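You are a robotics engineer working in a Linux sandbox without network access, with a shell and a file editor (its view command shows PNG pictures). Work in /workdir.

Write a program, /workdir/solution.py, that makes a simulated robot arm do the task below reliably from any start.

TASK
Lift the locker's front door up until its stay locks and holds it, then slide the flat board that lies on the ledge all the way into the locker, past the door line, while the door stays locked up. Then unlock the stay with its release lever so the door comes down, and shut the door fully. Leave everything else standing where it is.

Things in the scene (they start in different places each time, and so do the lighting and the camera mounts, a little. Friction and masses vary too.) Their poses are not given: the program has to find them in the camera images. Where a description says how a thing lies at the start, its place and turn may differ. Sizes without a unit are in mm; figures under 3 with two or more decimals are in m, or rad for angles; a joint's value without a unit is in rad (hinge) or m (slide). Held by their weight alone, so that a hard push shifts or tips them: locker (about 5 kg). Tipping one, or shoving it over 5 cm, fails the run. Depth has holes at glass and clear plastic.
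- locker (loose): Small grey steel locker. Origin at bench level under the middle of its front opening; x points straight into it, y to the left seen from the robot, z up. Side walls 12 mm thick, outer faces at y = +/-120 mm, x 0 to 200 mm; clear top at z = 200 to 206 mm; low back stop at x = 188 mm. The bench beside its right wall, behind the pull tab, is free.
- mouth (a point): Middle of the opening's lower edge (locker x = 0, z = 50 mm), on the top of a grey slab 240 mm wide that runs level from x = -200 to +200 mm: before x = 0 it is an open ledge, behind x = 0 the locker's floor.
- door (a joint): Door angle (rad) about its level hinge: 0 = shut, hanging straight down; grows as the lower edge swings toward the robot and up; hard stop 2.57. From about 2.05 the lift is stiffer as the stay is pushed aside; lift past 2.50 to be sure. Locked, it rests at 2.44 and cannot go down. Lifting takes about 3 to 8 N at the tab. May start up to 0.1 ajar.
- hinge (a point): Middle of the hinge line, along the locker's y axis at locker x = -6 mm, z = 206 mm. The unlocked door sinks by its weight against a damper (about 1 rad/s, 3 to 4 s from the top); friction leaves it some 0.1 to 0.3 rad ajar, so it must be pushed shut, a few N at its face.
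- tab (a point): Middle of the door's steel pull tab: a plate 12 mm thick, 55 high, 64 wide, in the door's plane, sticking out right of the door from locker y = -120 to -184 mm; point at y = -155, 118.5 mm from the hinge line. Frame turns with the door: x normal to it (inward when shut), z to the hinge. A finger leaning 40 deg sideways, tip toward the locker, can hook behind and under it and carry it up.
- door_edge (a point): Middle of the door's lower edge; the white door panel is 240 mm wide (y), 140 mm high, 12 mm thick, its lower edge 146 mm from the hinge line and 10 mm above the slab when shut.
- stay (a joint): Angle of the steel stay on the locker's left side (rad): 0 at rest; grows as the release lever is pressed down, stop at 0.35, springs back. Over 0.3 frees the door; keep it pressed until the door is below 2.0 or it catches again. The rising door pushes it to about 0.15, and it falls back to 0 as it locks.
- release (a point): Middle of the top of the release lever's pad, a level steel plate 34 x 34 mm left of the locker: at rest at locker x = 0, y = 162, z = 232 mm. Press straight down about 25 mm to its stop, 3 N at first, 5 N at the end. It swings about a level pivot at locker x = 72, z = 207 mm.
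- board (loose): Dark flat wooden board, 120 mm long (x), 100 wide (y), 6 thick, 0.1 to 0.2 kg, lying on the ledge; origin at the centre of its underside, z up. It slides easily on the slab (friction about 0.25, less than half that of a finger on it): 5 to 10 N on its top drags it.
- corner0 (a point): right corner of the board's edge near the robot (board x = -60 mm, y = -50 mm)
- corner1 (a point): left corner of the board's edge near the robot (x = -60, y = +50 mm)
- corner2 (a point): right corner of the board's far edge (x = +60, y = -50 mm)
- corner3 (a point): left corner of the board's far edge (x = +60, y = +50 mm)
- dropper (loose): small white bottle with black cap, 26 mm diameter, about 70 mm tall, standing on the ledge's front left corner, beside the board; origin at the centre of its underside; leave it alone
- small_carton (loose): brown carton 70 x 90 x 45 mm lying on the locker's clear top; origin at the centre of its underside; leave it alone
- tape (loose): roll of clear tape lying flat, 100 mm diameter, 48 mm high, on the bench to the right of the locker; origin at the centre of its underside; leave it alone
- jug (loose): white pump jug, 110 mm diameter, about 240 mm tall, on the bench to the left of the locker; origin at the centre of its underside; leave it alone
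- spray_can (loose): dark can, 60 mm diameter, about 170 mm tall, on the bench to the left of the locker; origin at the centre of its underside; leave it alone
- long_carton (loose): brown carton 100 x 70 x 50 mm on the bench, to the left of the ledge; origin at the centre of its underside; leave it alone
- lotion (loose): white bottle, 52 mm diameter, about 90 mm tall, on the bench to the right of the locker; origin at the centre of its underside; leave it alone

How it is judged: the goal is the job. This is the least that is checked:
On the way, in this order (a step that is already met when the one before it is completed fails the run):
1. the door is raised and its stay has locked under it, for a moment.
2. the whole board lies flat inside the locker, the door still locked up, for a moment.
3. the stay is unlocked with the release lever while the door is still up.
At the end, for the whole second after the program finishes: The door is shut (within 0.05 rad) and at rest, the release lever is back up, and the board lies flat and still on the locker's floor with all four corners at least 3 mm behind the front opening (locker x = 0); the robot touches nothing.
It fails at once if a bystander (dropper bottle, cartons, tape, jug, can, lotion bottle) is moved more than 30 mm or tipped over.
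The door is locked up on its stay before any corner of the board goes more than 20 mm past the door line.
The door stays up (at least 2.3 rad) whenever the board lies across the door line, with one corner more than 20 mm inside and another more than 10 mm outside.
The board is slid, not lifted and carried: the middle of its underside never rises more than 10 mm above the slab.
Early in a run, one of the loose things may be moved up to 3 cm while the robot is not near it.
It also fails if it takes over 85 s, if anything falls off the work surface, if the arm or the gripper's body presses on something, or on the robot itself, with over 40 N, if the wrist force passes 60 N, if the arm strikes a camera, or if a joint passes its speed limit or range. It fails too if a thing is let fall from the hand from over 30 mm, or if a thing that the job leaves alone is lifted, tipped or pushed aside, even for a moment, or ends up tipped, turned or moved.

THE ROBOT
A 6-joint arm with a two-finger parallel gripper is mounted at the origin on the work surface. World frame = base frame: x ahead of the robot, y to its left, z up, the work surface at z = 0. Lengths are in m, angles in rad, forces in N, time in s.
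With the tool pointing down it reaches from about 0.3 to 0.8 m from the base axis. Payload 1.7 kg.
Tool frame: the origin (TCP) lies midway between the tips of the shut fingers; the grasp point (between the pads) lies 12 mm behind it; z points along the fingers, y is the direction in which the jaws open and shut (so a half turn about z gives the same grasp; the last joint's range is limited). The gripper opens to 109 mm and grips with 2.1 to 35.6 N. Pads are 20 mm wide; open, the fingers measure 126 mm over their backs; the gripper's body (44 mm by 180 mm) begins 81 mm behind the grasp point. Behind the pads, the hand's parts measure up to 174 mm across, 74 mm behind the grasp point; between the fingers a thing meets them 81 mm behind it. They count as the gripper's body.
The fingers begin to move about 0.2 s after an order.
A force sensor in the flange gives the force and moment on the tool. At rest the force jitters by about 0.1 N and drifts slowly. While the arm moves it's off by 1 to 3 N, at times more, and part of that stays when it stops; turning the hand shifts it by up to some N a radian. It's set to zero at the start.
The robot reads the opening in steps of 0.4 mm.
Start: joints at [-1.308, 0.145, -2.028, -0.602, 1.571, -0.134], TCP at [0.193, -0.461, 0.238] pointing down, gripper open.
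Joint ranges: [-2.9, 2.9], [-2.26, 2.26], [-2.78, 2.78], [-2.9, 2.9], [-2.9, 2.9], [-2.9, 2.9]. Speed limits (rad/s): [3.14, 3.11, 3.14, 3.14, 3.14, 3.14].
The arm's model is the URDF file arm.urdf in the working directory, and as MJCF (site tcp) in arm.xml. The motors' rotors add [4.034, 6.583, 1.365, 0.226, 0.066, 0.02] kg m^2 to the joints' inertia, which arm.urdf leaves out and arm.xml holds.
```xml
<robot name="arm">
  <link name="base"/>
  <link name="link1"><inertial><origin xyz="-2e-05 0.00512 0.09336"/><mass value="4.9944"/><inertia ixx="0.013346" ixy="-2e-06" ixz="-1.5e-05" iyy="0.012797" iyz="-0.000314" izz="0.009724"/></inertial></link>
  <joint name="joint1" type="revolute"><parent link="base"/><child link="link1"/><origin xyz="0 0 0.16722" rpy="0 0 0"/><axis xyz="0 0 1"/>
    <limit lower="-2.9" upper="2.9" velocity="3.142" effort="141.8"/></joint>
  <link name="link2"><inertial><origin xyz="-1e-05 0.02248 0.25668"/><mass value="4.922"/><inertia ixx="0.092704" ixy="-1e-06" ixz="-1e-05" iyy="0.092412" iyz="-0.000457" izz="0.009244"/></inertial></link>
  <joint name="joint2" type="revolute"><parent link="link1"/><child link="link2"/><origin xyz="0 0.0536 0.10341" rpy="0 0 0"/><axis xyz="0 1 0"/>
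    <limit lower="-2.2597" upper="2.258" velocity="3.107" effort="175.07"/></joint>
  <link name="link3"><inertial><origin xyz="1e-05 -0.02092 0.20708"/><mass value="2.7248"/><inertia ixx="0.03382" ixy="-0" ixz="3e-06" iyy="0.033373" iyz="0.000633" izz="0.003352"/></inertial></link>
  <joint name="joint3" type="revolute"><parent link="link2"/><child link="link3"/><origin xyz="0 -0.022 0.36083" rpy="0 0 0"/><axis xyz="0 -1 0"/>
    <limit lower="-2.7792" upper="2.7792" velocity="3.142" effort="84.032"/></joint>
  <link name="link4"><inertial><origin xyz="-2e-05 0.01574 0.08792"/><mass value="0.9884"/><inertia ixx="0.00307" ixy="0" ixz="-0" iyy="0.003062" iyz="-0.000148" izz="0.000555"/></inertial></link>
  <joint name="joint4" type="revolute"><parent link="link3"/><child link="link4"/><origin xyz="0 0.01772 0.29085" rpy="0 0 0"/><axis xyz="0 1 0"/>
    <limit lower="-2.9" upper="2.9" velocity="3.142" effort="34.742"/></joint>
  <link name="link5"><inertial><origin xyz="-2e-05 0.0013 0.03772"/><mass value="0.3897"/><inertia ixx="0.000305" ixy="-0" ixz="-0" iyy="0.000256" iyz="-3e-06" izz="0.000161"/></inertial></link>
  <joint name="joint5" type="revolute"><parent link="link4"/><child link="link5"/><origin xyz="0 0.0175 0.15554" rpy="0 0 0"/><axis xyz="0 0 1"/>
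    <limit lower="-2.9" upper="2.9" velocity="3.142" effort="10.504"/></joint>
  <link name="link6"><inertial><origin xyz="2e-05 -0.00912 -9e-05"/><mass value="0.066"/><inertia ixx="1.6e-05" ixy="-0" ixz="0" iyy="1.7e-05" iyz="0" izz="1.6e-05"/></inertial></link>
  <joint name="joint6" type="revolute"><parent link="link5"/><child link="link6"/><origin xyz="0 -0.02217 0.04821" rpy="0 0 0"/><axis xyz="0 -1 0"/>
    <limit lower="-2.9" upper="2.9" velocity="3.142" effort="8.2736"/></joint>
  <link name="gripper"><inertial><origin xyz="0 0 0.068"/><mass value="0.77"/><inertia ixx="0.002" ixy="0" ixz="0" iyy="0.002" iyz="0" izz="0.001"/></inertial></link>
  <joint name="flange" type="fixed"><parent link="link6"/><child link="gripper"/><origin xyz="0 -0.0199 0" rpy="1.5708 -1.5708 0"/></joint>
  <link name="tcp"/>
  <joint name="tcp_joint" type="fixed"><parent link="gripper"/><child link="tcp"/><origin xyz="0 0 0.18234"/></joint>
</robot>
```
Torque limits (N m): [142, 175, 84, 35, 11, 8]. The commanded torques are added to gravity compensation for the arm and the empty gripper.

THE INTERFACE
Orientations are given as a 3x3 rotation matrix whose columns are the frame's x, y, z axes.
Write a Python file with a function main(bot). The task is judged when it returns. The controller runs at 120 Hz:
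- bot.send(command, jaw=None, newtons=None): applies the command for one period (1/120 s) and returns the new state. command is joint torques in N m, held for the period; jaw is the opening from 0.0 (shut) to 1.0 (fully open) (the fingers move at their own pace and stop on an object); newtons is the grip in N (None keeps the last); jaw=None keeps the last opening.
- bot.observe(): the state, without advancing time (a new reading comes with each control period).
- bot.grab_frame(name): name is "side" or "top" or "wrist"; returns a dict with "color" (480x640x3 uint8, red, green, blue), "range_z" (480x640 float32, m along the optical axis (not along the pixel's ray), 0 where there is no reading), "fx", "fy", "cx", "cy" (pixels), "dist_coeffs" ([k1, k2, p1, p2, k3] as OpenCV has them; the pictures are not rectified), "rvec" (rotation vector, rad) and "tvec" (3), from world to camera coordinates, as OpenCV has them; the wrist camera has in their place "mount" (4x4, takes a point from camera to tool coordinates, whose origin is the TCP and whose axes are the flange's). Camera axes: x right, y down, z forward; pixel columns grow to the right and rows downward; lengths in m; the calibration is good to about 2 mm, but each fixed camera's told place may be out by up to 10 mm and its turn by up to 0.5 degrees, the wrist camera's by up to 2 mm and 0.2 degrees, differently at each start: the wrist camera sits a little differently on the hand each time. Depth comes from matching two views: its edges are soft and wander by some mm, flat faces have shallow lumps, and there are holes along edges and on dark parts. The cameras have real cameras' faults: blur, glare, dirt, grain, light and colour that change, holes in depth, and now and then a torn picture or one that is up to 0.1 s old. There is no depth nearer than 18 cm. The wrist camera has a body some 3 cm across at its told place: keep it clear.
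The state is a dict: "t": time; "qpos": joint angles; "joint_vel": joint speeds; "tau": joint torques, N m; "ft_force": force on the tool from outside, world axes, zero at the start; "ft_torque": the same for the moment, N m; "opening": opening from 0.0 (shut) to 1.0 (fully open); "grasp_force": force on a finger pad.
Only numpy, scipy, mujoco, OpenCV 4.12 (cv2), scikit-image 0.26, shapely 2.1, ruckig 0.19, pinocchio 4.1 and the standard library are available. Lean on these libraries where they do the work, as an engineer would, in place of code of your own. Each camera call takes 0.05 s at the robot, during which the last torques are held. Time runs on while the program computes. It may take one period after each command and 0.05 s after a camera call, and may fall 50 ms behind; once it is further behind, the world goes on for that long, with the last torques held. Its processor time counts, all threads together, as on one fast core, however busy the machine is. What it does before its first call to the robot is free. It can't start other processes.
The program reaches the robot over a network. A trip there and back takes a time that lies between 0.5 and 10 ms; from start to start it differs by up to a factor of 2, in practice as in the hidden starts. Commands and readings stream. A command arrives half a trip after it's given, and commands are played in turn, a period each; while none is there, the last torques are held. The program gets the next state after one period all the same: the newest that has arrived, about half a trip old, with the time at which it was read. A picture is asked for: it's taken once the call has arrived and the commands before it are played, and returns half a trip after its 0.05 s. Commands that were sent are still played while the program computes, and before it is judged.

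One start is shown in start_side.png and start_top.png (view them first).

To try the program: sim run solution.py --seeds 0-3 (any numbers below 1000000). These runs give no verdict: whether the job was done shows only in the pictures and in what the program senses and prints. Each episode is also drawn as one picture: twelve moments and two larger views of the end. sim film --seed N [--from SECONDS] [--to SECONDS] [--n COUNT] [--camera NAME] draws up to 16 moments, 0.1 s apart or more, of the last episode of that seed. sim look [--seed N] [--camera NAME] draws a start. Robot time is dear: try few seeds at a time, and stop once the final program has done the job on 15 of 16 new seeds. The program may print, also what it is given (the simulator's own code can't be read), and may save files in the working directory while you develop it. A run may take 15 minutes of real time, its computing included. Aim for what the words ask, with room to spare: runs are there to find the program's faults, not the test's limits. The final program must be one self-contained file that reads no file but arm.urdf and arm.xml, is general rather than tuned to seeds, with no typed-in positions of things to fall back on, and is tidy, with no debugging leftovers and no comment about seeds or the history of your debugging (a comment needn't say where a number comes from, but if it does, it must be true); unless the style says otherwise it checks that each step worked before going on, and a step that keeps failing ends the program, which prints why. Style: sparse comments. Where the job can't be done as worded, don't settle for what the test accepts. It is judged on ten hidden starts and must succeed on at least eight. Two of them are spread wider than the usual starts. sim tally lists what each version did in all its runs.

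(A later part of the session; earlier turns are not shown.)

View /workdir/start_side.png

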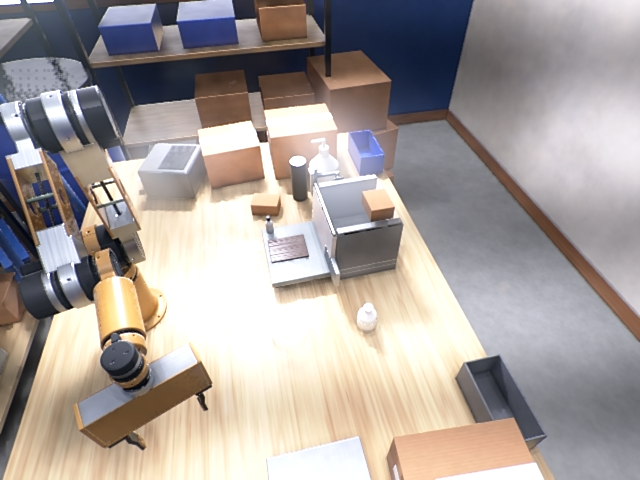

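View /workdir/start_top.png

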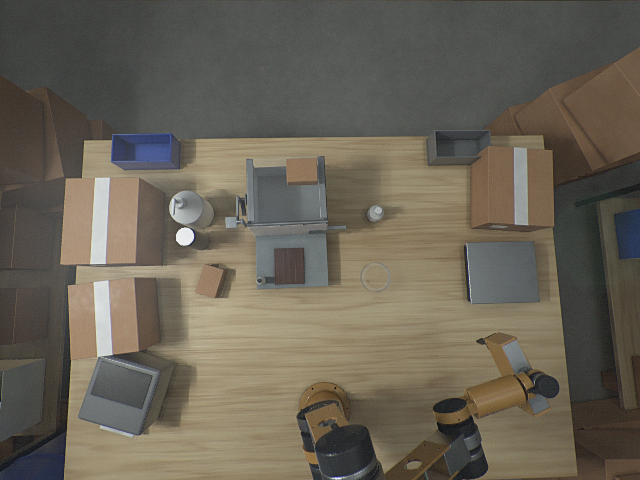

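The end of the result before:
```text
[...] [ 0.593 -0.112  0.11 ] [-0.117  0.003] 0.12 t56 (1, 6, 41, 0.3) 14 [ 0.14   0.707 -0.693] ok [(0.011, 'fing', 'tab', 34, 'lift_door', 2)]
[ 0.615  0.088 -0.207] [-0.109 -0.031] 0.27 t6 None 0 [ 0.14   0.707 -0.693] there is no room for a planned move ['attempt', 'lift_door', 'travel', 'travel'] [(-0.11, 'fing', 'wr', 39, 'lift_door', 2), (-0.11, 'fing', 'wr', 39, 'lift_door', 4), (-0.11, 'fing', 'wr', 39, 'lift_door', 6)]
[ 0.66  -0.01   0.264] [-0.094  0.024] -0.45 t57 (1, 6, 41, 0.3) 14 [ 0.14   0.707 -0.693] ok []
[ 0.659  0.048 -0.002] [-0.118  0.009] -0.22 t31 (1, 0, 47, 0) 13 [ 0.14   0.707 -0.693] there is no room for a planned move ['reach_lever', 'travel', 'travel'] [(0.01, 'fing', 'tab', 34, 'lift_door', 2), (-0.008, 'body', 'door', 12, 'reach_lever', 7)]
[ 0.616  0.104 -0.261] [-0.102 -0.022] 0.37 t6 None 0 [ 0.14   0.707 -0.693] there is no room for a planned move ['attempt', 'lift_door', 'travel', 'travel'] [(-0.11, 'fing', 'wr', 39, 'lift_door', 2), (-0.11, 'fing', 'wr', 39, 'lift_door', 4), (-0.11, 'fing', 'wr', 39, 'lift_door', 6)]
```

```bash
cd /workdir; cat > /tmp/e.py <<'E'
import sys;sys.path.insert(0,'/workdir/dev');from ed import edit
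edit(('    def distance(self','class Arm'),'''    def gap(self, q, fingers):
        pairs = list(product(self.arm if fingers else self.arm[:-1], self.scene))
        gap = 0.04
        # MuJoCo can give exactly 0 for two boxes that are apart; such pairs are asked again, nudged.
        for nudge in (0, 1e-3, -2e-3, 3e-3):
            self.data.qpos[:] = q + nudge
            mujoco.mj_kinematics(self.model, self.data)
            gaps = [mujoco.mj_geomDistance(self.model, self.data, a, b, 0.04, None) for a, b in pairs]
            gap = min([gap] + [g for g in gaps if g != 0])
            pairs = [pair for pair, g in zip(pairs, gaps) if g == 0]
            if not pairs:
                break
        return gap

    def least(self, path, fingers=True, floor=-np.inf):
        """Smallest gap along a joint path; gives up as soon as it is under floor."""
        if not within_range(path, -0.01):
            return -np.inf
        gap = np.inf
        for q in path:
            gap = min(gap, self.gap(q, fingers))
            if gap < floor:
                break
        return gap

    def route(self, knots, fingers):
        """A curve through the knots, with the inner ones moved a little if that gives more room."""
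        knots = np.array(knots if len(knots) > 2 else [knots[0], np.mean(knots, axis=0), knots[-1]])
        knots[1:-1] = np.clip(knots[1:-1], Q_LOW + 0.02, Q_HIGH - 0.02)
        wanted = min(0.025, self.least(knots[[0, -1]], fingers) - 0.002)
        rng = np.random.default_rng(0)
        best, room, trial = knots, -np.inf, knots
        for _ in range(200):
            curve = curve_through(trial)
            gap = self.least(curve(np.linspace(0, curve.x[-1], 40)[1:]), fingers, room)
            if gap > room:
                best, room = trial, gap
            if room >= wanted:
                break
            trial = best.copy()
            i = rng.integers(1, len(knots) - 1)
            trial[i] = np.clip(best[i] + rng.normal(0, 0.04, 6), knots[i] - 0.15, knots[i] + 0.15)
        if room < 0.003:
            raise Failure("there is no room for a planned move")
        return curve_through(best)


''',
('    def spline(self','    def follow'),'''    def spline(self, knots):
        if not within_range(np.array(knots), -0.03):
            raise Failure("a pose is out of the arm's range")
        return curve_through([self.q, *knots])

''',
'class Locker:','''def curve_through(knots):
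    """A joint curve that does not overshoot its knots, with the time at full joint speed as its parameter."""
    steps = np.abs(np.diff(knots, axis=0) / JOINT_SPEED).max(axis=1) + 1e-6
    return PchipInterpolator(np.r_[0, np.cumsum(steps)], knots)


class Locker:''',
('        curve = self.arm.spline(knots)\n        self.arm.rest()','    def trace'),'''        self.arm.rest()
        self.arm.follow(self.clearance.route([self.arm.q, *knots], fingers), 0.5)

''',
('        knots = [self.drag_joints(np.array([-0.18, y','        above = [self'),'''        knots = [self.drag_joints(np.array([-0.15, 0, BOARD_TOP]), style, 0.06)]
        for place in ([-0.21, 0.11, 0.16], [-0.21, 0.21, 0.22]):
            knots.append(np.r_[self.locker.joints(place, attitude(0, 0))[:5], knots[0][5]])
''','knots + [beside] + above','knots + above',
'''        self.travel([self.locker.joints(*self.hook_pose(start, 0.06))])''','''        above, R = self.hook_pose(start, 0.06)
        self.travel([self.locker.joints(above + [-0.03, -0.01, 0.02], R), self.locker.joints(above, R)])''',
)
s=open('/workdir/dev/dry.py').read()
i=s.index("    C=J.clearance");j=s.index("    try:J.run")
s=s[:i]+'''    C=J.clearance;rt=C.route;worst=[]
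    def route(knots,fingers):
        t=time.time();c=rt(knots,fingers);t=time.time()-t;g=C.least(c(np.linspace(0,c.x[-1],100)),fingers)
        worst.append((round(g,3),round(t,2),sys._getframe(2).f_code.co_name,len(worst)));return c
    C.route=route
'''+s[j:].replace("w[0]<.012","w[0]<.015 or w[1]>.3")
open('/workdir/dev/dry.py','w').write(s)
E
python /tmp/e.py; python dev/dry.py 0 30 | grep -v trying
```

```text
[ 0.631 -0.083 -0.294] [-0.124  0.018] 0.5 t49 (-1, 12, 47, 0.3) 11 [ 0.14   0.707 -0.693] ok [(0.01, 0.0, 'slide_board', 6), (0.012, 0.0, 'shut_door', 11)]
[0.62  0.157 0.202] [-0.125  0.021] -0.56 t54 (1, 0, 47, 0) 12 [ 0.14   0.707 -0.693] ok [(0.012, 0.0, 'shut_door', 11)]
[ 0.659  0.015 -0.128] [-0.108 -0.033] -0.45 t49 (-1, 6, 47, 0.3) 12 [ 0.14   0.707 -0.693] ok [(0.012, 0.01, 'slide_board', 6), (0.012, 0.0, 'shut_door', 11)]
[ 0.629 -0.042  0.318] [-0.086  0.01 ] 0.18 t54 (1, 6, 41, 0.3) 14 [ 0.152  0.643 -0.751] ok [(0.012, 0.0, 'shut_door', 11)]
[0.571 0.08  0.016] [-0.113 -0.003] 0.47 t50 (-1, 0, 47, 0.3) 13 [ 0.14   0.707 -0.693] ok [(0.011, 0.0, 'slide_board', 6), (0.012, 0.0, 'shut_door', 11)]
[ 0.624 -0.064  0.06 ] [-0.111 -0.01 ] 0.47 t54 (1, -6, 41, 0.3) 16 [ 0.14   0.707 -0.693] ok [(0.012, 0.0, 'shut_door', 11)]
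[0.565 0.12  0.184] [-0.115  0.022] -0.53 t54 (1, 0, 47, 0.3) 12 [ 0.14   0.707 -0.693] ok [(0.012, 0.01, 'shut_door', 11)]
[ 0.609  0.107 -0.172] [-0.123 -0.009] -0.36 t50 (-1, -6, 41, 0.3) 13 [ 0.14   0.707 -0.693] ok [(0.012, 0.01, 'shut_door', 11)]
[ 0.591  0.062 -0.192] [-0.087 -0.011] -0.47 t49 (-1, 0, 41, 0.3) 14 [ 0.14   0.707 -0.693] ok [(0.011, 0.01, 'slide_board', 6), (0.012, 0.0, 'shut_door', 11)]
[ 0.608  0.164 -0.   ] [-0.108  0.005] 0.59 t49 (-1, 0, 41, 0.3) 11 [ 0.14   0.707 -0.693] ok [(0.008, 0.01, 'slide_board', 6), (0.012, 0.01, 'shut_door', 11)]
[ 0.646 -0.001  0.019] [-0.094 -0.008] 0.28 t52 (1, 0, 44, 0.3) 15 [ 0.14   0.707 -0.693] ok [(0.012, 0.01, 'slide_board', 6), (0.012, 0.01, 'shut_door', 11)]
[0.569 0.082 0.274] [-0.086 -0.034] 0.44 t53 (1, -6, 41, 0.3) 16 [ 0.14   0.707 -0.693] ok [(0.014, 0.0, 'slide_board', 6), (0.012, 0.01, 'shut_door', 11)]
[0.573 0.17  0.25 ] [-0.092 -0.004] -0.32 t53 (1, 0, 47, 0.3) 15 [ 0.14   0.707 -0.693] ok [(0.012, 0.0, 'shut_door', 11)]
[ 0.587  0.014 -0.037] [-0.088 -0.032] 0.28 t52 (1, 0, 47, 0) 13 [ 0.14   0.707 -0.693] ok [(0.014, 0.0, 'slide_board', 6), (0.012, 0.0, 'shut_door', 11)]
[ 0.641 -0.174  0.165] [-0.104  0.025] -0.52 t55 (1, 6, 50, 0.3) 12 [ 0.172  0.5   -0.849] ok [(0.012, 0.0, 'shut_door', 11)]
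[ 0.596 -0.025  0.298] [-0.103 -0.018] -0.31 t54 (1, 6, 41, 0.3) 14 [ 0.071  0.707 -0.704] ok []
[ 0.57  -0.076  0.055] [-0.103  0.018] 0.07 t53 (1, 0, 44, 0.3) 15 [ 0.14   0.707 -0.693] ok [(0.012, 0.01, 'shut_door', 11)]
[0.653 0.046 0.294] [-0.11   0.001] 0.11 t54 (1, 0, 41, 0.3) 16 [ 0.14   0.707 -0.693] ok [(0.012, 0.0, 'shut_door', 11)]
[ 0.604  0.148 -0.292] [-0.092 -0.008] 0.4 t50 (-1, 0, 41, 0.3) 15 [ 0.14   0.707 -0.693] ok [(0.012, 0.01, 'shut_door', 11)]
[ 0.564  0.055 -0.145] [-0.097  0.026] -0.45 t50 (-1, 6, 44, 0.3) 10 [ 0.14   0.707 -0.693] ok [(0.01, 0.01, 'slide_board', 6), (0.012, 0.01, 'shut_door', 11)]
[ 0.601 -0.025 -0.007] [-0.086  0.015] -0.23 t52 (1, 0, 44, 0.3) 17 [ 0.14   0.707 -0.693] ok [(0.014, 0.01, 'slide_board', 6), (0.012, 0.0, 'shut_door', 11)]
[ 0.661  0.004 -0.1  ] [-0.085 -0.014] -0.38 t47 (-1, 0, 47, 0.3) 13 [ 0.14   0.707 -0.693] ok [(0.011, 0.01, 'slide_board', 6), (0.012, 0.0, 'shut_door', 11)]
[0.635 0.165 0.272] [-0.095  0.021] -0.3 t52 (1, 0, 44, 0.3) 15 [ 0.14   0.707 -0.693] ok [(0.012, 0.0, 'slide_board', 6), (0.012, 0.01, 'shut_door', 11)]
[ 0.641 -0.12  -0.067] [-0.089  0.001] 0.09 t53 (1, -6, 44, 0.3) 17 [ 0.14   0.707 -0.693] ok [(0.012, 0.0, 'shut_door', 11)]
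[ 0.618 -0.148  0.308] [-0.102 -0.035] 0.33 t5 None 0 [ 0.415  0.5   -0.76 ] the tab is out of reach ['attempt', 'lift_door', 'choose_hook_attitude'] []
[ 0.593 -0.112  0.11 ] [-0.117  0.003] 0.12 t54 (1, 6, 41, 0.3) 14 [ 0.14   0.707 -0.693] ok [(0.012, 0.0, 'shut_door', 11)]
[ 0.615  0.088 -0.207] [-0.109 -0.031] 0.27 t49 (-1, -6, 41, 0.3) 13 [ 0.14   0.707 -0.693] ok [(0.012, 0.0, 'shut_door', 11)]
[ 0.66  -0.01   0.264] [-0.094  0.024] -0.45 t55 (1, 6, 47, 0.3) 14 [ 0.14   0.707 -0.693] ok [(0.012, 0.01, 'shut_door', 11)]
[ 0.659  0.048 -0.002] [-0.118  0.009] -0.22 t53 (1, 0, 47, 0) 13 [ 0.14   0.707 -0.693] ok [(0.012, 0.0, 'slide_board', 6), (0.012, 0.0, 'shut_door', 11)]
[ 0.616  0.104 -0.261] [-0.102 -0.022] 0.37 t48 (-1, -6, 41, 0.3) 14 [ 0.14   0.707 -0.693] ok [(0.012, 0.0, 'shut_door', 11)]
```

```bash
cd /workdir; mkdir -p dev/logs; cat > dev/rec.txt <<'E'


_main = main
def main(bot):
    import pickle, time, sys
    log, frames, ev = [], [], []
    class W:
        def observe(s): return bot.observe()
        def send(s, u, **k):
            st = bot.send(u, **k); a = Job.last.arm
            log.append(np.r_[st['t'], a.q, st['qpos'], st['joint_vel'], u, st['ft_force'], a.bias]); return st
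        def grab_frame(s, n):
            f = bot.grab_frame(n); st = bot.observe(); frames.append(dict(f, q=st['qpos'], t=st['t'], name=n, locker=getattr(Job.last.locker, 'params', None))); return f
    init = Job.__init__
    def _init(s, b): Job.last = s; init(s, b)
    Job.__init__ = _init
    def wrap(n, show):
        f = getattr(Job, n, None) or globals()[n]
        def g(*a, **k):
            t = Job.last.arm.state['t']; r = f(*a, **k); txt = show(r)
            ev.append((n, t, Job.last.arm.state['t'], getattr(Job.last.locker, 'params', None)))
            if txt is not None: print(f'{t:.1f} {n} {txt}')
            return r
        setattr(Job, n, g) if hasattr(Job, n) else globals().__setitem__(n, g)
    wrap('fit_locker', lambda r: r.params.round(4)); wrap('find_board', lambda r: f'{r.centre.round(3)} {r.yaw:.2f} depth {r.depth:.3f}')
    wrap('door_seen', lambda r: round(r, 2)); wrap('plan_drag', lambda r: r[1])
    for n in 'lift_door drag release_door shut_door travel trace shift'.split(): wrap(n, lambda r: None)
    try: _main(W())
    finally:
        name = f'dev/logs/{time.time():.2f}.pkl'; pickle.dump((np.array(log), frames, ev), open(name, 'wb')); print(name)
E
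cat > dev/go.sh <<'E'
cd /workdir; cat solution.py dev/rec.txt > dev/recorded.py; sim run dev/recorded.py --seeds $1
E
sh dev/go.sh 1
```

```text
seed 1: ran (54.77 s, 0.82 s of it while the program computed)
  peaks (forces smoothed over 0.04 s; joint_speed as a share of its limit): {'wrist_N': 19.7, 'joint_speed': 0.63}
  printed:
    2.6 fit_locker [ 0.6299  0.0643 -0.0007  0.1801  0.0646]
    3.8 fit_locker [ 0.6303  0.0643 -0.0008  0.179   0.0671]
    16.8 door_seen 2.43
    17.2 fit_locker [ 6.298e-01  6.440e-02 -9.000e-04  1.764e-01  2.440e+00]
    17.2 find_board [-0.119 -0.007] -0.14 depth -0.185
    17.2 plan_drag (1, -6, 44, 0)
    33.0 find_board [0.085 0.015] 0.19 depth 0.017
    42.5 door_seen 0.64
    46.3 door_seen 0.22
    46.8 fit_locker [ 0.6299  0.0648 -0.0012  0.1725  0.1584]
    53.2 fit_locker [ 0.63    0.0648 -0.0011  0.1732  0.0044]
    Done: board 17 mm past the door line, door at 0.004 rad.
    dev/logs/1799225702.17.pkl
seed 1 drawn, picture: /workdir/pics/film_23_1.png
1 run
```

View /workdir/pics/film_23_1.png

```bash
cd /workdir; cat > dev/an.py <<'E'
import sys,pickle,glob,cv2;sys.path.insert(0,'.')
import numpy as np,solution as S
from u import fk
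np.set_printoptions(precision=1,suppress=True,linewidth=190)
def load(i): return pickle.load(open(sorted(glob.glob('dev/logs/*'))[i],'rb'))
def table(L,ev,name,step,t0=0):
    for n,a,b,par in ev:
        if n!=name:continue
        l=S.Locker(*par);print(n)
        for r in L[(L[:,0]>=a+t0)&(L[:,0]<=b)][::step]:
            p,R=fk(r[7:13]);pr,_=fk(r[1:7]);F=(r[25:28]-r[28:31])@l.R;x,_,z=l.local(p-S.HOOK_DEPTH*R[:,2])-S.HINGE;an=np.arctan2(-x,-z)
            print('%.2f'%r[0],l.local(p)*1e3,'err',(pr-p)@l.R*1e3,'F',F,'ang %.3f push %.1f'%(an,F@[np.cos(an),0,-np.sin(an)]))
if __name__=='__main__':
    L,fr,ev=load(int(sys.argv[1]))
    for a in sys.argv[2:]:
        a=a.split(':');table(L,ev,a[0],int(a[1]),float(a[2]) if len(a)>2 else 0)
    print('qerr',abs(L[2:,7:13]-L[:-2,1:7]).max(0)*1e3,'q6max %.3f'%abs(L[:,12]).max())
E
python dev/an.py -1 lift_door:18:3 drag:16 release_door:16 shut_door:24
```

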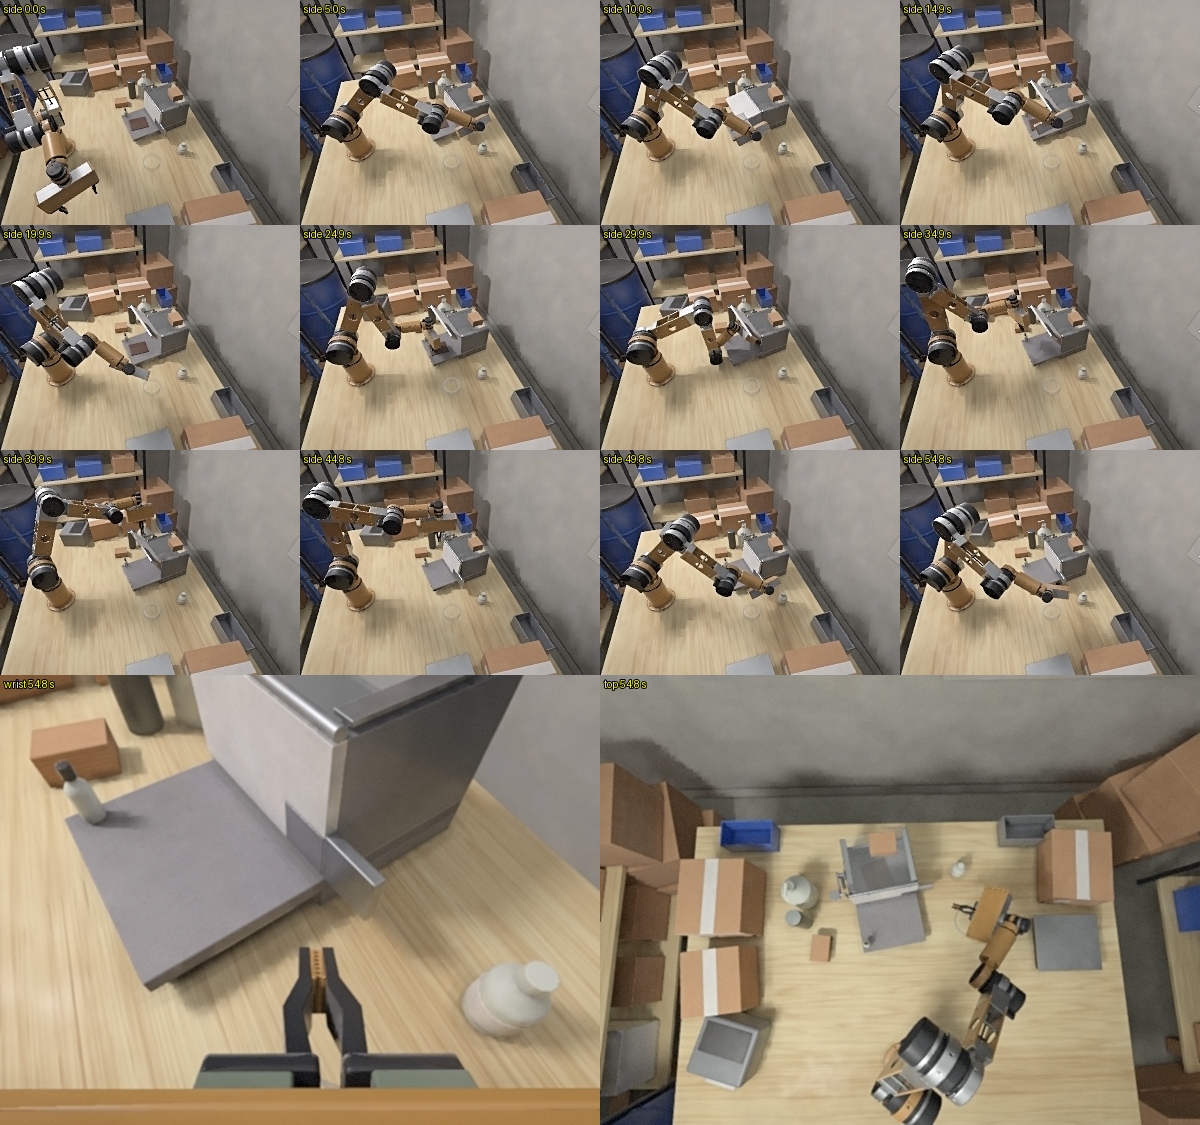

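```text
lift_door
5.58 [  27.4 -161.2  128.4] err [ 0.8 -0.2  0.7] F [-2.4 -0.5  0.7] ang -0.482 push -1.8
5.73 [  28.2 -161.7  128.4] err [-0.   0.4 -0.4] F [-0.2  0.7  0.4] ang -0.492 push 0.0
5.88 [  28.7 -162.1  122.6] err [-0.5  0.7 -0.9] F [-0.3  0.7 -0.4] ang -0.458 push -0.5
6.03 [  28.3 -161.8  111.6] err [-0.1  0.4 -0.8] F [-0.  -0.6  0.8] ang -0.392 push 0.3
6.18 [  28.  -161.6  100.3] err [ 0.1  0.2 -0.5] F [-0.1  0.3 -0.2] ang -0.340 push -0.1
6.33 [  27.9 -161.5   89.5] err [ 0.2  0.2 -0.3] F [-0.5  0.9 -1. ] ang -0.303 push -0.8
6.48 [  27.9 -161.5   79.2] err [ 0.2  0.2 -0.3] F [ 0.9 -0.2 -1.2] ang -0.275 push 0.5
6.63 [  27.9 -161.6   71.6] err [ 0.2  0.2 -0.1] F [ 0.8  0.3 -0.3] ang -0.257 push 0.7
6.78 [  28.  -161.6   69.1] err [0.1 0.3 0. ] F [ 0.   0.4 -0.4] ang -0.253 push -0.1
6.93 [  28.1 -161.5   69.2] err [-0.1  0.1 -0.1] F [ 0.2  0.8 -0.1] ang -0.253 push 0.2
7.08 [  26.1 -160.8   67.7] err [-0.1 -0.6  0.9] F [ 0.6 -0.   0.2] ang -0.234 push 0.7
7.23 [  21.2 -161.1   67.1] err [-0.7 -0.3  0.3] F [ 0.5 -0.4 -1. ] ang -0.192 push 0.3
7.38 [  14.5 -161.    66.6] err [-1.  -0.4 -0.4] F [ 0.4 -0.2 -0.3] ang -0.135 push 0.4
7.53 [   8.2 -160.9   66.8] err [-1.9 -0.4 -1.2] F [ 1.8  0.4 -0.6] ang -0.081 push 1.8
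7.68 [   1.3 -160.9   67.1] err [-2.5 -0.4 -1.7] F [ 2.9 -1.2  1.1] ang -0.022 push 2.9
7.83 [  -6.  -160.9   67.7] err [-2.9 -0.5 -2.1] F [ 2.3 -0.1  1.6] ang 0.041 push 2.2
7.98 [ -14.8 -161.2   67.6] err [-2.1 -0.1 -1.3] F [ 3.5 -1.3  1.8] ang 0.115 push 3.3
8.13 [ -23.7 -161.5   68.3] err [-1.4  0.1 -0.6] F [ 4.3 -0.8  1. ] ang 0.190 push 4.0
8.28 [ -32.3 -161.6   70.2] err [-1.2  0.2 -0.4] F [ 3.3 -1.1  1.3] ang 0.265 push 2.8
8.43 [ -41.4 -161.5   73. ] err [-1.2  0.2 -0.4] F [ 4.9 -1.8  0.4] ang 0.346 push 4.5
8.58 [ -50.6 -161.5   76.7] err [-1.   0.1 -0.2] F [ 5.1 -1.7  0.1] ang 0.430 push 4.6
8.73 [ -59.7 -161.8   81.1] err [-1.1  0.5  0.1] F [ 5.5 -1.8 -1. ] ang 0.516 push 5.3
8.88 [ -68.1 -161.9   86.4] err [-1.1  0.6  0.2] F [ 5.1 -2.8 -0.1] ang 0.600 push 4.3
9.03 [ -75.9 -161.9   92.6] err [-1.2  0.5 -0.1] F [ 6.2 -3.6 -1.1] ang 0.685 push 5.4
9.18 [ -83.4 -161.8   99.1] err [-1.   0.5  0. ] F [ 7.  -3.3 -0.2] ang 0.769 push 5.2
9.33 [ -90.2 -161.8  106.2] err [-0.9  0.4  0.1] F [ 6.6 -3.4 -0.6] ang 0.852 push 4.8
9.48 [ -96.8 -161.7  113.6] err [-0.5  0.3  0.4] F [ 7.  -3.8 -1.8] ang 0.936 push 5.6
9.63 [-102.5 -161.5  122. ] err [-0.5  0.2  0.5] F [ 6.9 -4.2 -1.8] ang 1.021 push 5.1
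9.78 [-107.7 -161.5  131. ] err [-0.1  0.   0.8] F [ 6.5 -4.6 -1.9] ang 1.109 push 4.6
9.93 [-112.5 -161.3  140.8] err [ 0.2 -0.   0.9] F [ 6.8 -2.9 -3.8] ang 1.201 push 6.0
10.08 [-117.3 -160.4  150.9] err [ 1.4 -1.   2.1] F [ 8.  -3.5 -4.3] ang 1.294 push 6.3
10.23 [-120.  -160.1  163.8] err [ 1.3 -1.3  2.1] F [ 5.7 -3.1 -4.5] ang 1.402 push 5.4
10.38 [-121.1 -160.3  177.5] err [ 1.2 -1.1  1.9] F [ 5.8 -3.1 -5.7] ang 1.518 push 6.0
10.53 [-120.8 -160.6  191.2] err [ 1.2 -0.8  1.7] F [ 3.9 -2.3 -7.1] ang 1.632 push 6.9
10.68 [-119.8 -161.1  204.2] err [ 2.  -0.3  2. ] F [ 2.9 -3.2 -7.8] ang 1.741 push 7.2
10.83 [-116.8 -161.5  216.3] err [1.9 0.1 1.9] F [ 2.8 -1.2 -7.7] ang 1.846 push 6.7
10.98 [-113.  -161.8  227. ] err [1.8 0.4 1.7] F [ 2.5 -2.7 -7. ] ang 1.941 push 5.6
11.13 [-109.1 -162.1  235.6] err [1.9 0.7 1.7] F [ 1.7 -2.3 -7.3] ang 2.021 push 5.9
11.28 [-106.3 -162.3  241.2] err [1.9 0.9 1.2] F [ 1.3 -2.6 -5.9] ang 2.074 push 4.5
11.43 [-105.6 -162.4  242.7] err [1.8 1.1 0.9] F [ 0.  -1.7 -5.3] ang 2.088 push 4.6
11.58 [-105.  -162.2  243.1] err [1.3 0.8 0.6] F [ 0.4 -2.8 -4.8] ang 2.093 push 4.0
11.73 [-104.  -162.   244.8] err [0.9 0.7 0.2] F [ 0.3 -3.6 -5.8] ang 2.109 push 4.8
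11.88 [-102.1 -161.9  247.4] err [ 0.5  0.5 -0.2] F [ 0.6 -4.  -5.5] ang 2.135 push 4.4
12.03 [-100.3 -161.8  249.6] err [0.3 0.5 0. ] F [ 1.4 -5.  -5.4] ang 2.159 push 3.7
12.18 [ -98.5 -161.8  251.9] err [0.1 0.4 0.1] F [ 1.3 -4.6 -5.9] ang 2.183 push 4.0
12.33 [ -96.7 -161.6  254.3] err [-0.   0.2  0.1] F [ 1.3 -5.  -4.8] ang 2.209 push 3.0
12.48 [ -94.8 -161.4  256.8] err [-0.2  0.  -0.1] F [ 0.1 -3.4 -3.1] ang 2.234 push 2.4
12.63 [ -92.9 -161.1  259.2] err [-0.4 -0.3 -0.4] F [-0.2 -1.4 -0.6] ang 2.260 push 0.6
12.78 [ -91.5 -160.4  261.1] err [-0.  -0.9 -0.2] F [-1.6 -1.7 -3. ] ang 2.279 push 3.3
12.93 [ -90.1 -160.5  262.5] err [ 0.4 -0.8  0.4] F [-0.2 -1.1 -3.7] ang 2.296 push 2.9
13.08 [ -88.3 -160.7  264.4] err [ 0.3 -0.7  0.5] F [-0.4 -0.3 -4. ] ang 2.319 push 3.2
13.23 [ -86.4 -160.9  266.4] err [ 0.3 -0.5  0.4] F [-0.3 -0.5 -3.6] ang 2.342 push 2.7
13.38 [ -84.6 -161.1  268.3] err [ 0.4 -0.3  0.3] F [-0.3  0.2 -3.6] ang 2.365 push 2.7
13.53 [ -82.6 -161.2  270.3] err [ 0.2 -0.2  0.2] F [-0.4 -0.1 -3.4] ang 2.388 push 2.6
13.68 [ -80.6 -161.3  272.1] err [ 0.1 -0.1  0.1] F [-0.1 -0.4 -3.9] ang 2.411 push 2.7
13.83 [ -79.7 -161.   272.8] err [ 1.1 -0.4  1. ] F [-3.3 -1.8 -7.2] ang 2.421 push 7.2
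13.98 [ -79.6 -160.9  273. ] err [ 2.6 -0.5  2.2] F [-6.8 -1.3 -8.6] ang 2.424 push 10.8
14.13 [ -79.6 -161.2  273. ] err [0.1 0.1 0. ] F [-3.6 -1.3 -7.6] ang 2.424 push 7.8
14.28 [ -80.6 -161.4  272.2] err [-1.4  0.2 -1.2] F [-0.1  0.2 -1.2] ang 2.413 push 0.9
14.43 [ -86.  -161.5  267.2] err [-2.   0.2 -2.1] F [ 0.3  0.8 -0.9] ang 2.350 push 0.4
14.58 [ -93.9 -161.2  257.6] err [-1.8 -0.2 -1.9] F [ 0.3  1.3 -0.5] ang 2.244 push 0.2
14.73 [-101.5 -160.7  246. ] err [-1.9 -0.7 -1.9] F [-0.3  0.3 -0.1] ang 2.125 push 0.2
14.88 [-106.6 -160.4  235.7] err [-2.  -0.9 -1.5] F [0.5 0.4 0.1] ang 2.027 push -0.3
15.03 [-108.4 -160.2  231.7] err [-2.  -1.2 -1.1] F [ 0.3 -0.4 -0.2] ang 1.989 push 0.1
15.18 [-109.6 -160.7  230.8] err [-0.9 -0.9 -0.3] F [ 0.1  0.1 -0.8] ang 1.979 push 0.7
15.33 [-110.  -167.7  231.1] err [-0.4 -0.3 -0.6] F [ 0.2  0.4 -1.2] ang 1.981 push 1.1
15.48 [-110.3 -182.4  230.8] err [-0.2 -0.7 -0.4] F [-0.1 -0.1 -0.1] ang 1.979 push 0.1
15.63 [-110.4 -196.3  230.6] err [-0.1 -0.5 -0.1] F [-0.5 -0.2 -1.3] ang 1.977 push 1.4
15.78 [-110.3 -201.3  230.6] err [-0.2  0.  -0.1] F [-0.5  0.8 -1.4] ang 1.977 push 1.5
15.93 [-110.2 -201.4  230.6] err [-0.2 -0.  -0.2] F [-0.4  1.1 -0.9] ang 1.977 push 1.0
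16.08 [-110.2 -201.4  230.6] err [-0.2 -0.  -0.2] F [ 0.2 -0.1 -0. ] ang 1.977 push -0.1
16.23 [-114.5 -206.5  229.3] err [ 0.  -0.8  0.3] F [1.5 1.3 0.2] ang 1.951 push -0.7
16.38 [-130.6 -228.1  226.4] err [-1.3 -1.8  0. ] F [2.5 0.2 0.8] ang 1.878 push -1.5
16.53 [-154.6 -253.2  223.8] err [-1.4 -1.4 -0.1] F [ 0.3 -0.1 -0.4] ang 1.808 push 0.4
16.68 [-169.  -265.3  222.9] err [-0.2 -0.3 -0. ] F [ 1.5 -1.   1.5] ang 1.780 push -1.7
16.83 [-170.6 -266.4  222.6] err [0.4 0.1 0.2] F [ 2.2 -0.4 -0. ] ang 1.776 push -0.4
drag
24.63 [-157.8  -12.2   66.2] err [-0.7 -0.7 -0.2] F [ 0.9 -0.7  0. ] ang 0.954 push 0.5
24.77 [-157.9  -12.6   66.2] err [-0.6 -0.4 -0.1] F [ 0.4 -0.8 -0.4] ang 0.954 push 0.6
24.90 [-157.9  -12.6   66.2] err [-0.6 -0.4 -0.1] F [-0.3  0.2 -0.3] ang 0.954 push 0.1
25.03 [-158.1  -12.5   65.6] err [-0.3 -0.4 -0. ] F [ 0.1 -0.3 -0.2] ang 0.952 push 0.2
25.17 [-157.8  -12.6   64.6] err [-0.7 -0.3 -0.4] F [-0.  -0.2  0.7] ang 0.947 push -0.6
25.30 [-157.9  -12.5   62.7] err [-0.5 -0.4 -0.4] F [-0.1  0.3  0.5] ang 0.939 push -0.4
25.43 [-158.   -12.8   60.7] err [-0.4 -0.1 -0.3] F [-0.4 -0.1  0.7] ang 0.931 push -0.8
25.57 [-158.1  -12.8   58.6] err [-0.4 -0.1 -0.3] F [-0.4  0.  -0.1] ang 0.922 push -0.2
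25.70 [-157.9  -12.8   56.9] err [-0.6 -0.1 -0.6] F [-1.7  0.1  7. ] ang 0.915 push -6.6
25.83 [-157.7  -12.9   56.9] err [-0.1  0.  -1.2] F [-3.1  0.7  8.3] ang 0.914 push -8.4
25.97 [-157.2  -13.    56.9] err [-0.5  0.1  0.4] F [-5.   1.4 15.3] ang 0.913 push -15.1
26.10 [-157.1  -13.    57.4] err [-0.6  0.2 -1.1] F [-0.8 -0.2 -0.9] ang 0.915 push 0.2
26.23 [-156.8  -13.1   56.9] err [-0.9  0.3 -0.9] F [-6.   0.7 18.7] ang 0.912 push -18.4
26.37 [-157.   -13.1   57.4] err [-0.8  0.2 -0.3] F [-0.4  0.5 -0.7] ang 0.914 push 0.3
26.50 [-156.2  -13.2   57. ] err [-0.4  0.7 -1.1] F [-3.7  0.3  7.5] ang 0.910 push -8.2
26.63 [-152.7  -12.6   57. ] err [ 0.2  1.3 -0.4] F [-4.3 -1.   9.2] ang 0.901 push -9.9
26.77 [-147.4  -11.2   57.2] err [1.6 1.6 0.1] F [-4.3 -1.4  9.1] ang 0.886 push -9.7
26.90 [-140.5  -10.2   57.4] err [1.8 2.1 0.1] F [-4.4  0.3  8.7] ang 0.865 push -9.4
27.03 [-132.8   -9.    57.7] err [1.4 2.1 0. ] F [-3.9  0.5  8. ] ang 0.840 push -8.6
27.17 [-124.9   -7.1   57.9] err [ 0.8  1.1 -0.1] F [-4.2 -1.   6.9] ang 0.813 push -7.9
27.30 [-117.    -5.5   58.1] err [ 0.4  0.3 -0.2] F [-4.3 -0.6  6.6] ang 0.785 push -7.7
27.43 [-109.2   -4.6   58.4] err [ 0.2 -0.1 -0.2] F [-4.6 -0.3  6.4] ang 0.755 push -7.7
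27.57 [-101.4   -4.1   58.7] err [ 0.2 -0.3 -0.3] F [-4.7 -0.2  6.6] ang 0.722 push -7.9
27.70 [-93.5  -4.1  59. ] err [ 0.2 -0.3 -0.3] F [-3.8 -0.7  6.7] ang 0.688 push -7.2
27.83 [-85.4  -4.4  59.2] err [ 0.2 -0.2 -0.3] F [-4.2 -0.3  6.5] ang 0.650 push -7.3
27.97 [-77.5  -4.7  59.5] err [ 0.2 -0.1 -0.4] F [-4.6  0.1  6.3] ang 0.610 push -7.4
28.10 [-69.5  -5.   59.8] err [ 0.2 -0.  -0.4] F [-3.5  0.   6.5] ang 0.569 push -6.5
28.23 [-61.7  -5.1  60.1] err [ 0.2  0.  -0.5] F [-4.  -1.   5.7] ang 0.524 push -6.3
28.37 [-53.8  -5.2  60.4] err [ 0.2  0.  -0.5] F [-4.4 -1.6  5.9] ang 0.478 push -6.6
28.50 [-45.9  -5.3  60.6] err [ 0.2  0.1 -0.5] F [-3.7 -0.6  6.7] ang 0.429 push -6.2
28.63 [-38.1  -5.3  60.9] err [ 0.2  0.1 -0.5] F [-5.6 -1.   5.5] ang 0.378 push -7.2
28.77 [-30.2  -5.3  61.2] err [ 0.2  0.1 -0.6] F [-4.3 -0.6  7.2] ang 0.324 push -6.4
28.90 [-22.3  -5.3  61.5] err [ 0.2  0.1 -0.6] F [-4.7 -0.4  6. ] ang 0.268 push -6.2
29.03 [-14.4  -5.3  61.7] err [ 0.2  0.1 -0.6] F [-4.4 -0.9  6.7] ang 0.211 push -5.7
29.17 [-6.5 -5.3 62. ] err [ 0.3  0.1 -0.8] F [-5.3  0.1  6.2] ang 0.152 push -6.1
29.30 [ 1.4 -5.3 62.2] err [ 0.2  0.2 -0.8] F [-6.4 -0.5  5.8] ang 0.092 push -7.0
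29.43 [ 8.9 -5.3 62.5] err [ 0.2  0.3 -0.8] F [-5.1 -0.4  6. ] ang 0.035 push -5.3
29.57 [16.  -5.3 62.7] err [ 0.2  0.3 -0.8] F [-4.4 -1.   6.2] ang -0.020 push -4.3
29.70 [22.8 -5.3 62.9] err [ 0.2  0.3 -0.8] F [-5.1 -0.8  5.7] ang -0.072 push -4.6
29.83 [29.4 -5.3 63.1] err [ 0.2  0.4 -0.9] F [-5.7 -0.8  6.6] ang -0.121 push -4.9
29.97 [35.6 -5.3 63.3] err [ 0.2  0.4 -0.8] F [-5.  -0.3  7.3] ang -0.167 push -3.7
30.10 [40.5 -5.3 63.5] err [ 0.1  0.5 -0.7] F [-6.4 -0.4  7. ] ang -0.203 push -4.9
30.23 [42.7 -5.6 63.5] err [-0.1  0.8 -0.7] F [-6.1  0.2  7.8] ang -0.219 push -4.2
release_door
39.14 [-19.6 177.2 281.9] err [-0.4 -0.2  0.1] F [4.  8.2 3.1] ang 3.016 push -4.3
39.27 [-19.6 177.2 281.9] err [-0.4 -0.2  0.1] F [4.4 8.  3. ] ang 3.016 push -4.7
39.41 [-19.5 177.2 281.9] err [-0.3 -0.3 -0.1] F [-0.3 -0.   0.4] ang 3.016 push 0.2
39.54 [-15.8 174.  273.3] err [ 0.9 -0.8 -1.2] F [-0.2 -0.1  0.7] ang 3.043 push 0.1
39.67 [ -6.8 166.4 253.7] err [ 1.3 -1.  -1.4] F [-0.1 -0.4 -0.4] ang 3.132 push 0.1
39.81 [ -2.4 162.5 244.1] err [ 0.4 -0.4  0. ] F [ 0.5 -0.3 -0.8] ang -3.089 push -0.5
39.94 [ -2.3 162.5 243.9] err [ 0.3 -0.5  0.1] F [-0.4 -0.8 -0.4] ang -3.087 push 0.3
40.08 [ -2.3 162.5 243.9] err [ 0.3 -0.5  0.1] F [-0.1  0.1  0.1] ang -3.087 push 0.1
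40.21 [ -2.1 162.5 243.4] err [ 0.1 -0.5 -0.2] F [-0.4  0.7  0.6] ang -3.085 push 0.5
40.34 [ -1.9 162.5 239.8] err [-0.1 -0.5 -0. ] F [0.4 0.1 0.6] ang -3.079 push -0.4
40.48 [ -1.9 162.5 234. ] err [-0.1 -0.5 -0.3] F [-1.1  0.   3.5] ang -3.073 push 1.3
40.61 [ -2.5 162.5 227.6] err [ 0.5 -0.5 -0.4] F [-5.   0.2  4.9] ang -3.075 push 5.3
40.74 [ -3.2 162.4 220.6] err [ 1.2 -0.4  0.3] F [-6.8  1.   4.7] ang -3.079 push 7.1
40.88 [ -3.5 162.4 216.1] err [ 1.5 -0.4  1. ] F [-8.7  1.7  5.9] ang -3.078 push 9.1
41.01 [ -3.4 162.4 215.1] err [ 1.4 -0.4  0.9] F [-7.6  0.9  5.8] ang -3.072 push 8.0
41.14 [ -3.3 162.4 215.2] err [ 1.3 -0.4  0.8] F [-8.7  0.7  6. ] ang -3.071 push 9.1
41.27 [ -2.5 162.4 215.3] err [ 0.5 -0.4  0. ] F [-9.   0.2  6.5] ang -3.053 push 9.5
41.41 [ -2.2 162.4 213.5] err [ 0.2 -0.4  0.4] F [-10.4   0.1   6.3] ang -3.044 push 11.0
41.54 [ -2.3 162.4 211.4] err [ 0.3 -0.4  0.5] F [-10.7   0.5   6.6] ang -3.041 push 11.3
41.67 [ -2.4 162.4 209.5] err [ 0.4 -0.4  0.4] F [-10.6   0.4   5.7] ang -3.037 push 11.1
41.81 [ -2.1 162.5 208.9] err [0. 0. 0.] F [-10.3   0.9   9.2] ang -3.028 push 11.3
41.94 [ -2.1 162.5 208.9] err [-0.  0. -0.] F [-10.3   1.    8.6] ang -3.027 push 11.2
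42.08 [ -2.1 162.5 208.9] err [-0.  0. -0.] F [-10.3   0.7   9.2] ang -3.027 push 11.3
42.21 [ -2.1 162.5 208.9] err [-0.  0.  0.] F [-10.1   0.6   8.9] ang -3.027 push 11.0
42.34 [ -2.1 162.5 208.9] err [-0.  0. -0.] F [-10.3   0.4   9.3] ang -3.027 push 11.3
42.48 [ -2.1 162.5 208.9] err [-0.  0. -0.] F [-9.9  0.5  8.9] ang -3.027 push 10.9
42.66 [ -2.1 162.5 208.9] err [0.  0.  0.1] F [-9.7  0.9  8.5] ang -3.028 push 10.6
42.79 [ -2.3 162.5 212.3] err [0.2 0.4 0.4] F [-5.4 -1.3  3.8] ang -3.043 push 5.8
42.92 [ -1.4 162.8 223.1] err [-0.7  1.2  0.2] F [-0.1 -4.2  2.5] ang -3.048 push 0.3
43.06 [ -0.4 165.1 238.5] err [-1.7  0.6 -0.1] F [ 0.  -1.1 -0.3] ang -3.057 push -0.1
43.19 [ -2.1 167.2 252.4] err [0.  0.3 1.5] F [ 0.4  0.8 -0.7] ang -3.092 push -0.5
43.33 [ -2.4 168.8 267.6] err [0.3 0.4 1.5] F [ 0.4 -0.4 -1.1] ang -3.103 push -0.4
43.46 [ -2.3 170.3 282.6] err [0.2 0.5 1.1] F [-0.4  0.8 -0.4] ang -3.107 push 0.4
43.59 [ -2.1 171.4 293.9] err [0.  0.6 0.5] F [-0.1  0.1  0.4] ang -3.109 push 0.1
43.73 [ -2.  171.7 298.6] err [-0.1  0.8  0. ] F [ 0.5 -0.8 -0.5] ang -3.109 push -0.5
shut_door
46.83 [-170.  -267.5  222.6] err [0.3 0.3 0.4] F [-0.2 -4.2  4. ] ang 1.776 push -3.9
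47.03 [-170.  -267.5  222.6] err [0.3 0.3 0.4] F [ 0.1  0.3 -0.2] ang 1.776 push 0.1
47.23 [-158.5 -260.4  222.7] err [ 1.   0.6 -0.5] F [-1.2 -0.7  1.1] ang 1.793 push -0.8
47.43 [-109.7 -219.9  209.2] err [ 3.1  2.2 -1.2] F [-0.1 -1.9  2.6] ang 1.788 push -2.5
47.63 [ -71.5 -172.4  168.5] err [ 0.9  1.3 -2.3] F [-1.  -0.4 -0.3] ang 1.361 push 0.1
47.83 [ -65.8 -161.4  114.9] err [-0.4 -0.2 -2.5] F [-1.3 -0.2  0.2] ang 0.749 push -1.1
48.03 [ -66.  -161.2   86. ] err [-0.4 -0.2 -0.5] F [-1.1 -0.6  0.3] ang 0.583 push -1.1
48.23 [ -66.2 -161.    84.5] err [-0.3 -0.3  0. ] F [-0.8 -0.2  0.1] ang 0.577 push -0.7
48.43 [ -66.2 -161.    84.5] err [-0.2 -0.2 -0.1] F [-0.1  0.  -0.2] ang 0.577 push 0.0
48.63 [ -66.1 -161.    82.5] err [ 1.6 -0.3  0.7] F [-1.7  0.3 -0.5] ang 0.567 push -1.1
48.83 [ -61.6 -161.7   80.4] err [1.  0.4 0.5] F [-0.6  0.1 -0.4] ang 0.526 push -0.3
49.03 [ -57.1 -161.4   78.3] err [0.7 0.1 0.3] F [-1.  -0.4  0.2] ang 0.484 push -0.9
49.23 [ -52.5 -161.    76.2] err [ 0.6 -0.2  0.1] F [-0.3  0.5 -0.5] ang 0.442 push -0.1
49.43 [ -48.  -160.9   74.2] err [ 0.7 -0.4  0.2] F [-0.7 -0.7 -1.2] ang 0.401 push -0.2
49.63 [ -43.6 -161.    72.5] err [ 0.6 -0.3  0.1] F [-1.2  0.  -0.4] ang 0.361 push -1.0
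49.83 [ -39.2 -161.    71. ] err [ 0.5 -0.2  0.1] F [-1.  -0.4 -0.3] ang 0.322 push -0.9
50.03 [ -34.7 -161.2   69.8] err [ 0.3 -0.1  0. ] F [-0.8  0.9 -0.3] ang 0.284 push -0.7
50.23 [ -30.3 -161.4   68.8] err [ 0.1  0.1 -0.1] F [-1.2 -0.1 -0.2] ang 0.246 push -1.1
50.43 [ -25.9 -161.7   68. ] err [-0.3  0.4 -0.2] F [-1.   1.1  0.6] ang 0.208 push -1.2
50.63 [ -21.5 -162.1   67.4] err [-0.7  0.7 -0.4] F [-0.9  0.2  0.5] ang 0.171 push -1.0
50.83 [ -17.9 -162.2   66.7] err [-0.4  0.9 -0.3] F [-9.2 -0.2  8.6] ang 0.140 push -10.3
51.03 [ -17.9 -162.1   66.7] err [ 0. -0.  0.] F [-7.6 -0.9  7.3] ang 0.140 push -8.5
51.23 [ -18.6 -162.3   67.1] err [-0.7 -0.1 -0.1] F [-0.4  0.7 -0.6] ang 0.146 push -0.3
51.43 [ -27.4 -163.    68.7] err [-1.3 -0.9 -0.2] F [ 0.2  0.7 -0.5] ang 0.222 push 0.3
51.63 [ -41.1 -165.7   70.9] err [-1.  -0.4 -0.2] F [ 0.3 -0.  -0.2] ang 0.338 push 0.3
51.83 [ -47.7 -166.7   71.8] err [-0.1 -0.4 -0.1] F [-0.3  0.1  0. ] ang 0.392 push -0.2
52.03 [ -47.8 -166.7   71.8] err [-0.1 -0.5 -0.1] F [ 0.3  0.2 -0.2] ang 0.393 push 0.4
52.23 [ -48.7 -167.6   72.9] err [ 0.1 -0.6  0.5] F [ 0.3 -0.  -0.9] ang 0.403 push 0.6
52.43 [ -61.9 -188.3  103.6] err [-0.9 -1.5  2.8] F [-0.2  2.5 -0.6] ang 0.668 push 0.3
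52.63 [ -89.6 -217.9  155.6] err [-1.2 -0.9  2. ] F [-2.2 -3.1  1.9] ang 1.273 push -2.5
52.83 [-100.9 -226.4  173. ] err [ 0.4  0.1 -0.2] F [0.7 0.  0. ] ang 1.457 push 0.0
53.03 [-100.9 -226.3  173. ] err [ 0.4  0.1 -0.2] F [ 0.9  0.6 -0. ] ang 1.457 push 0.1
qerr [ 8.3  6.4  7.2 16.8 12.  25.8] q6max 2.810
```

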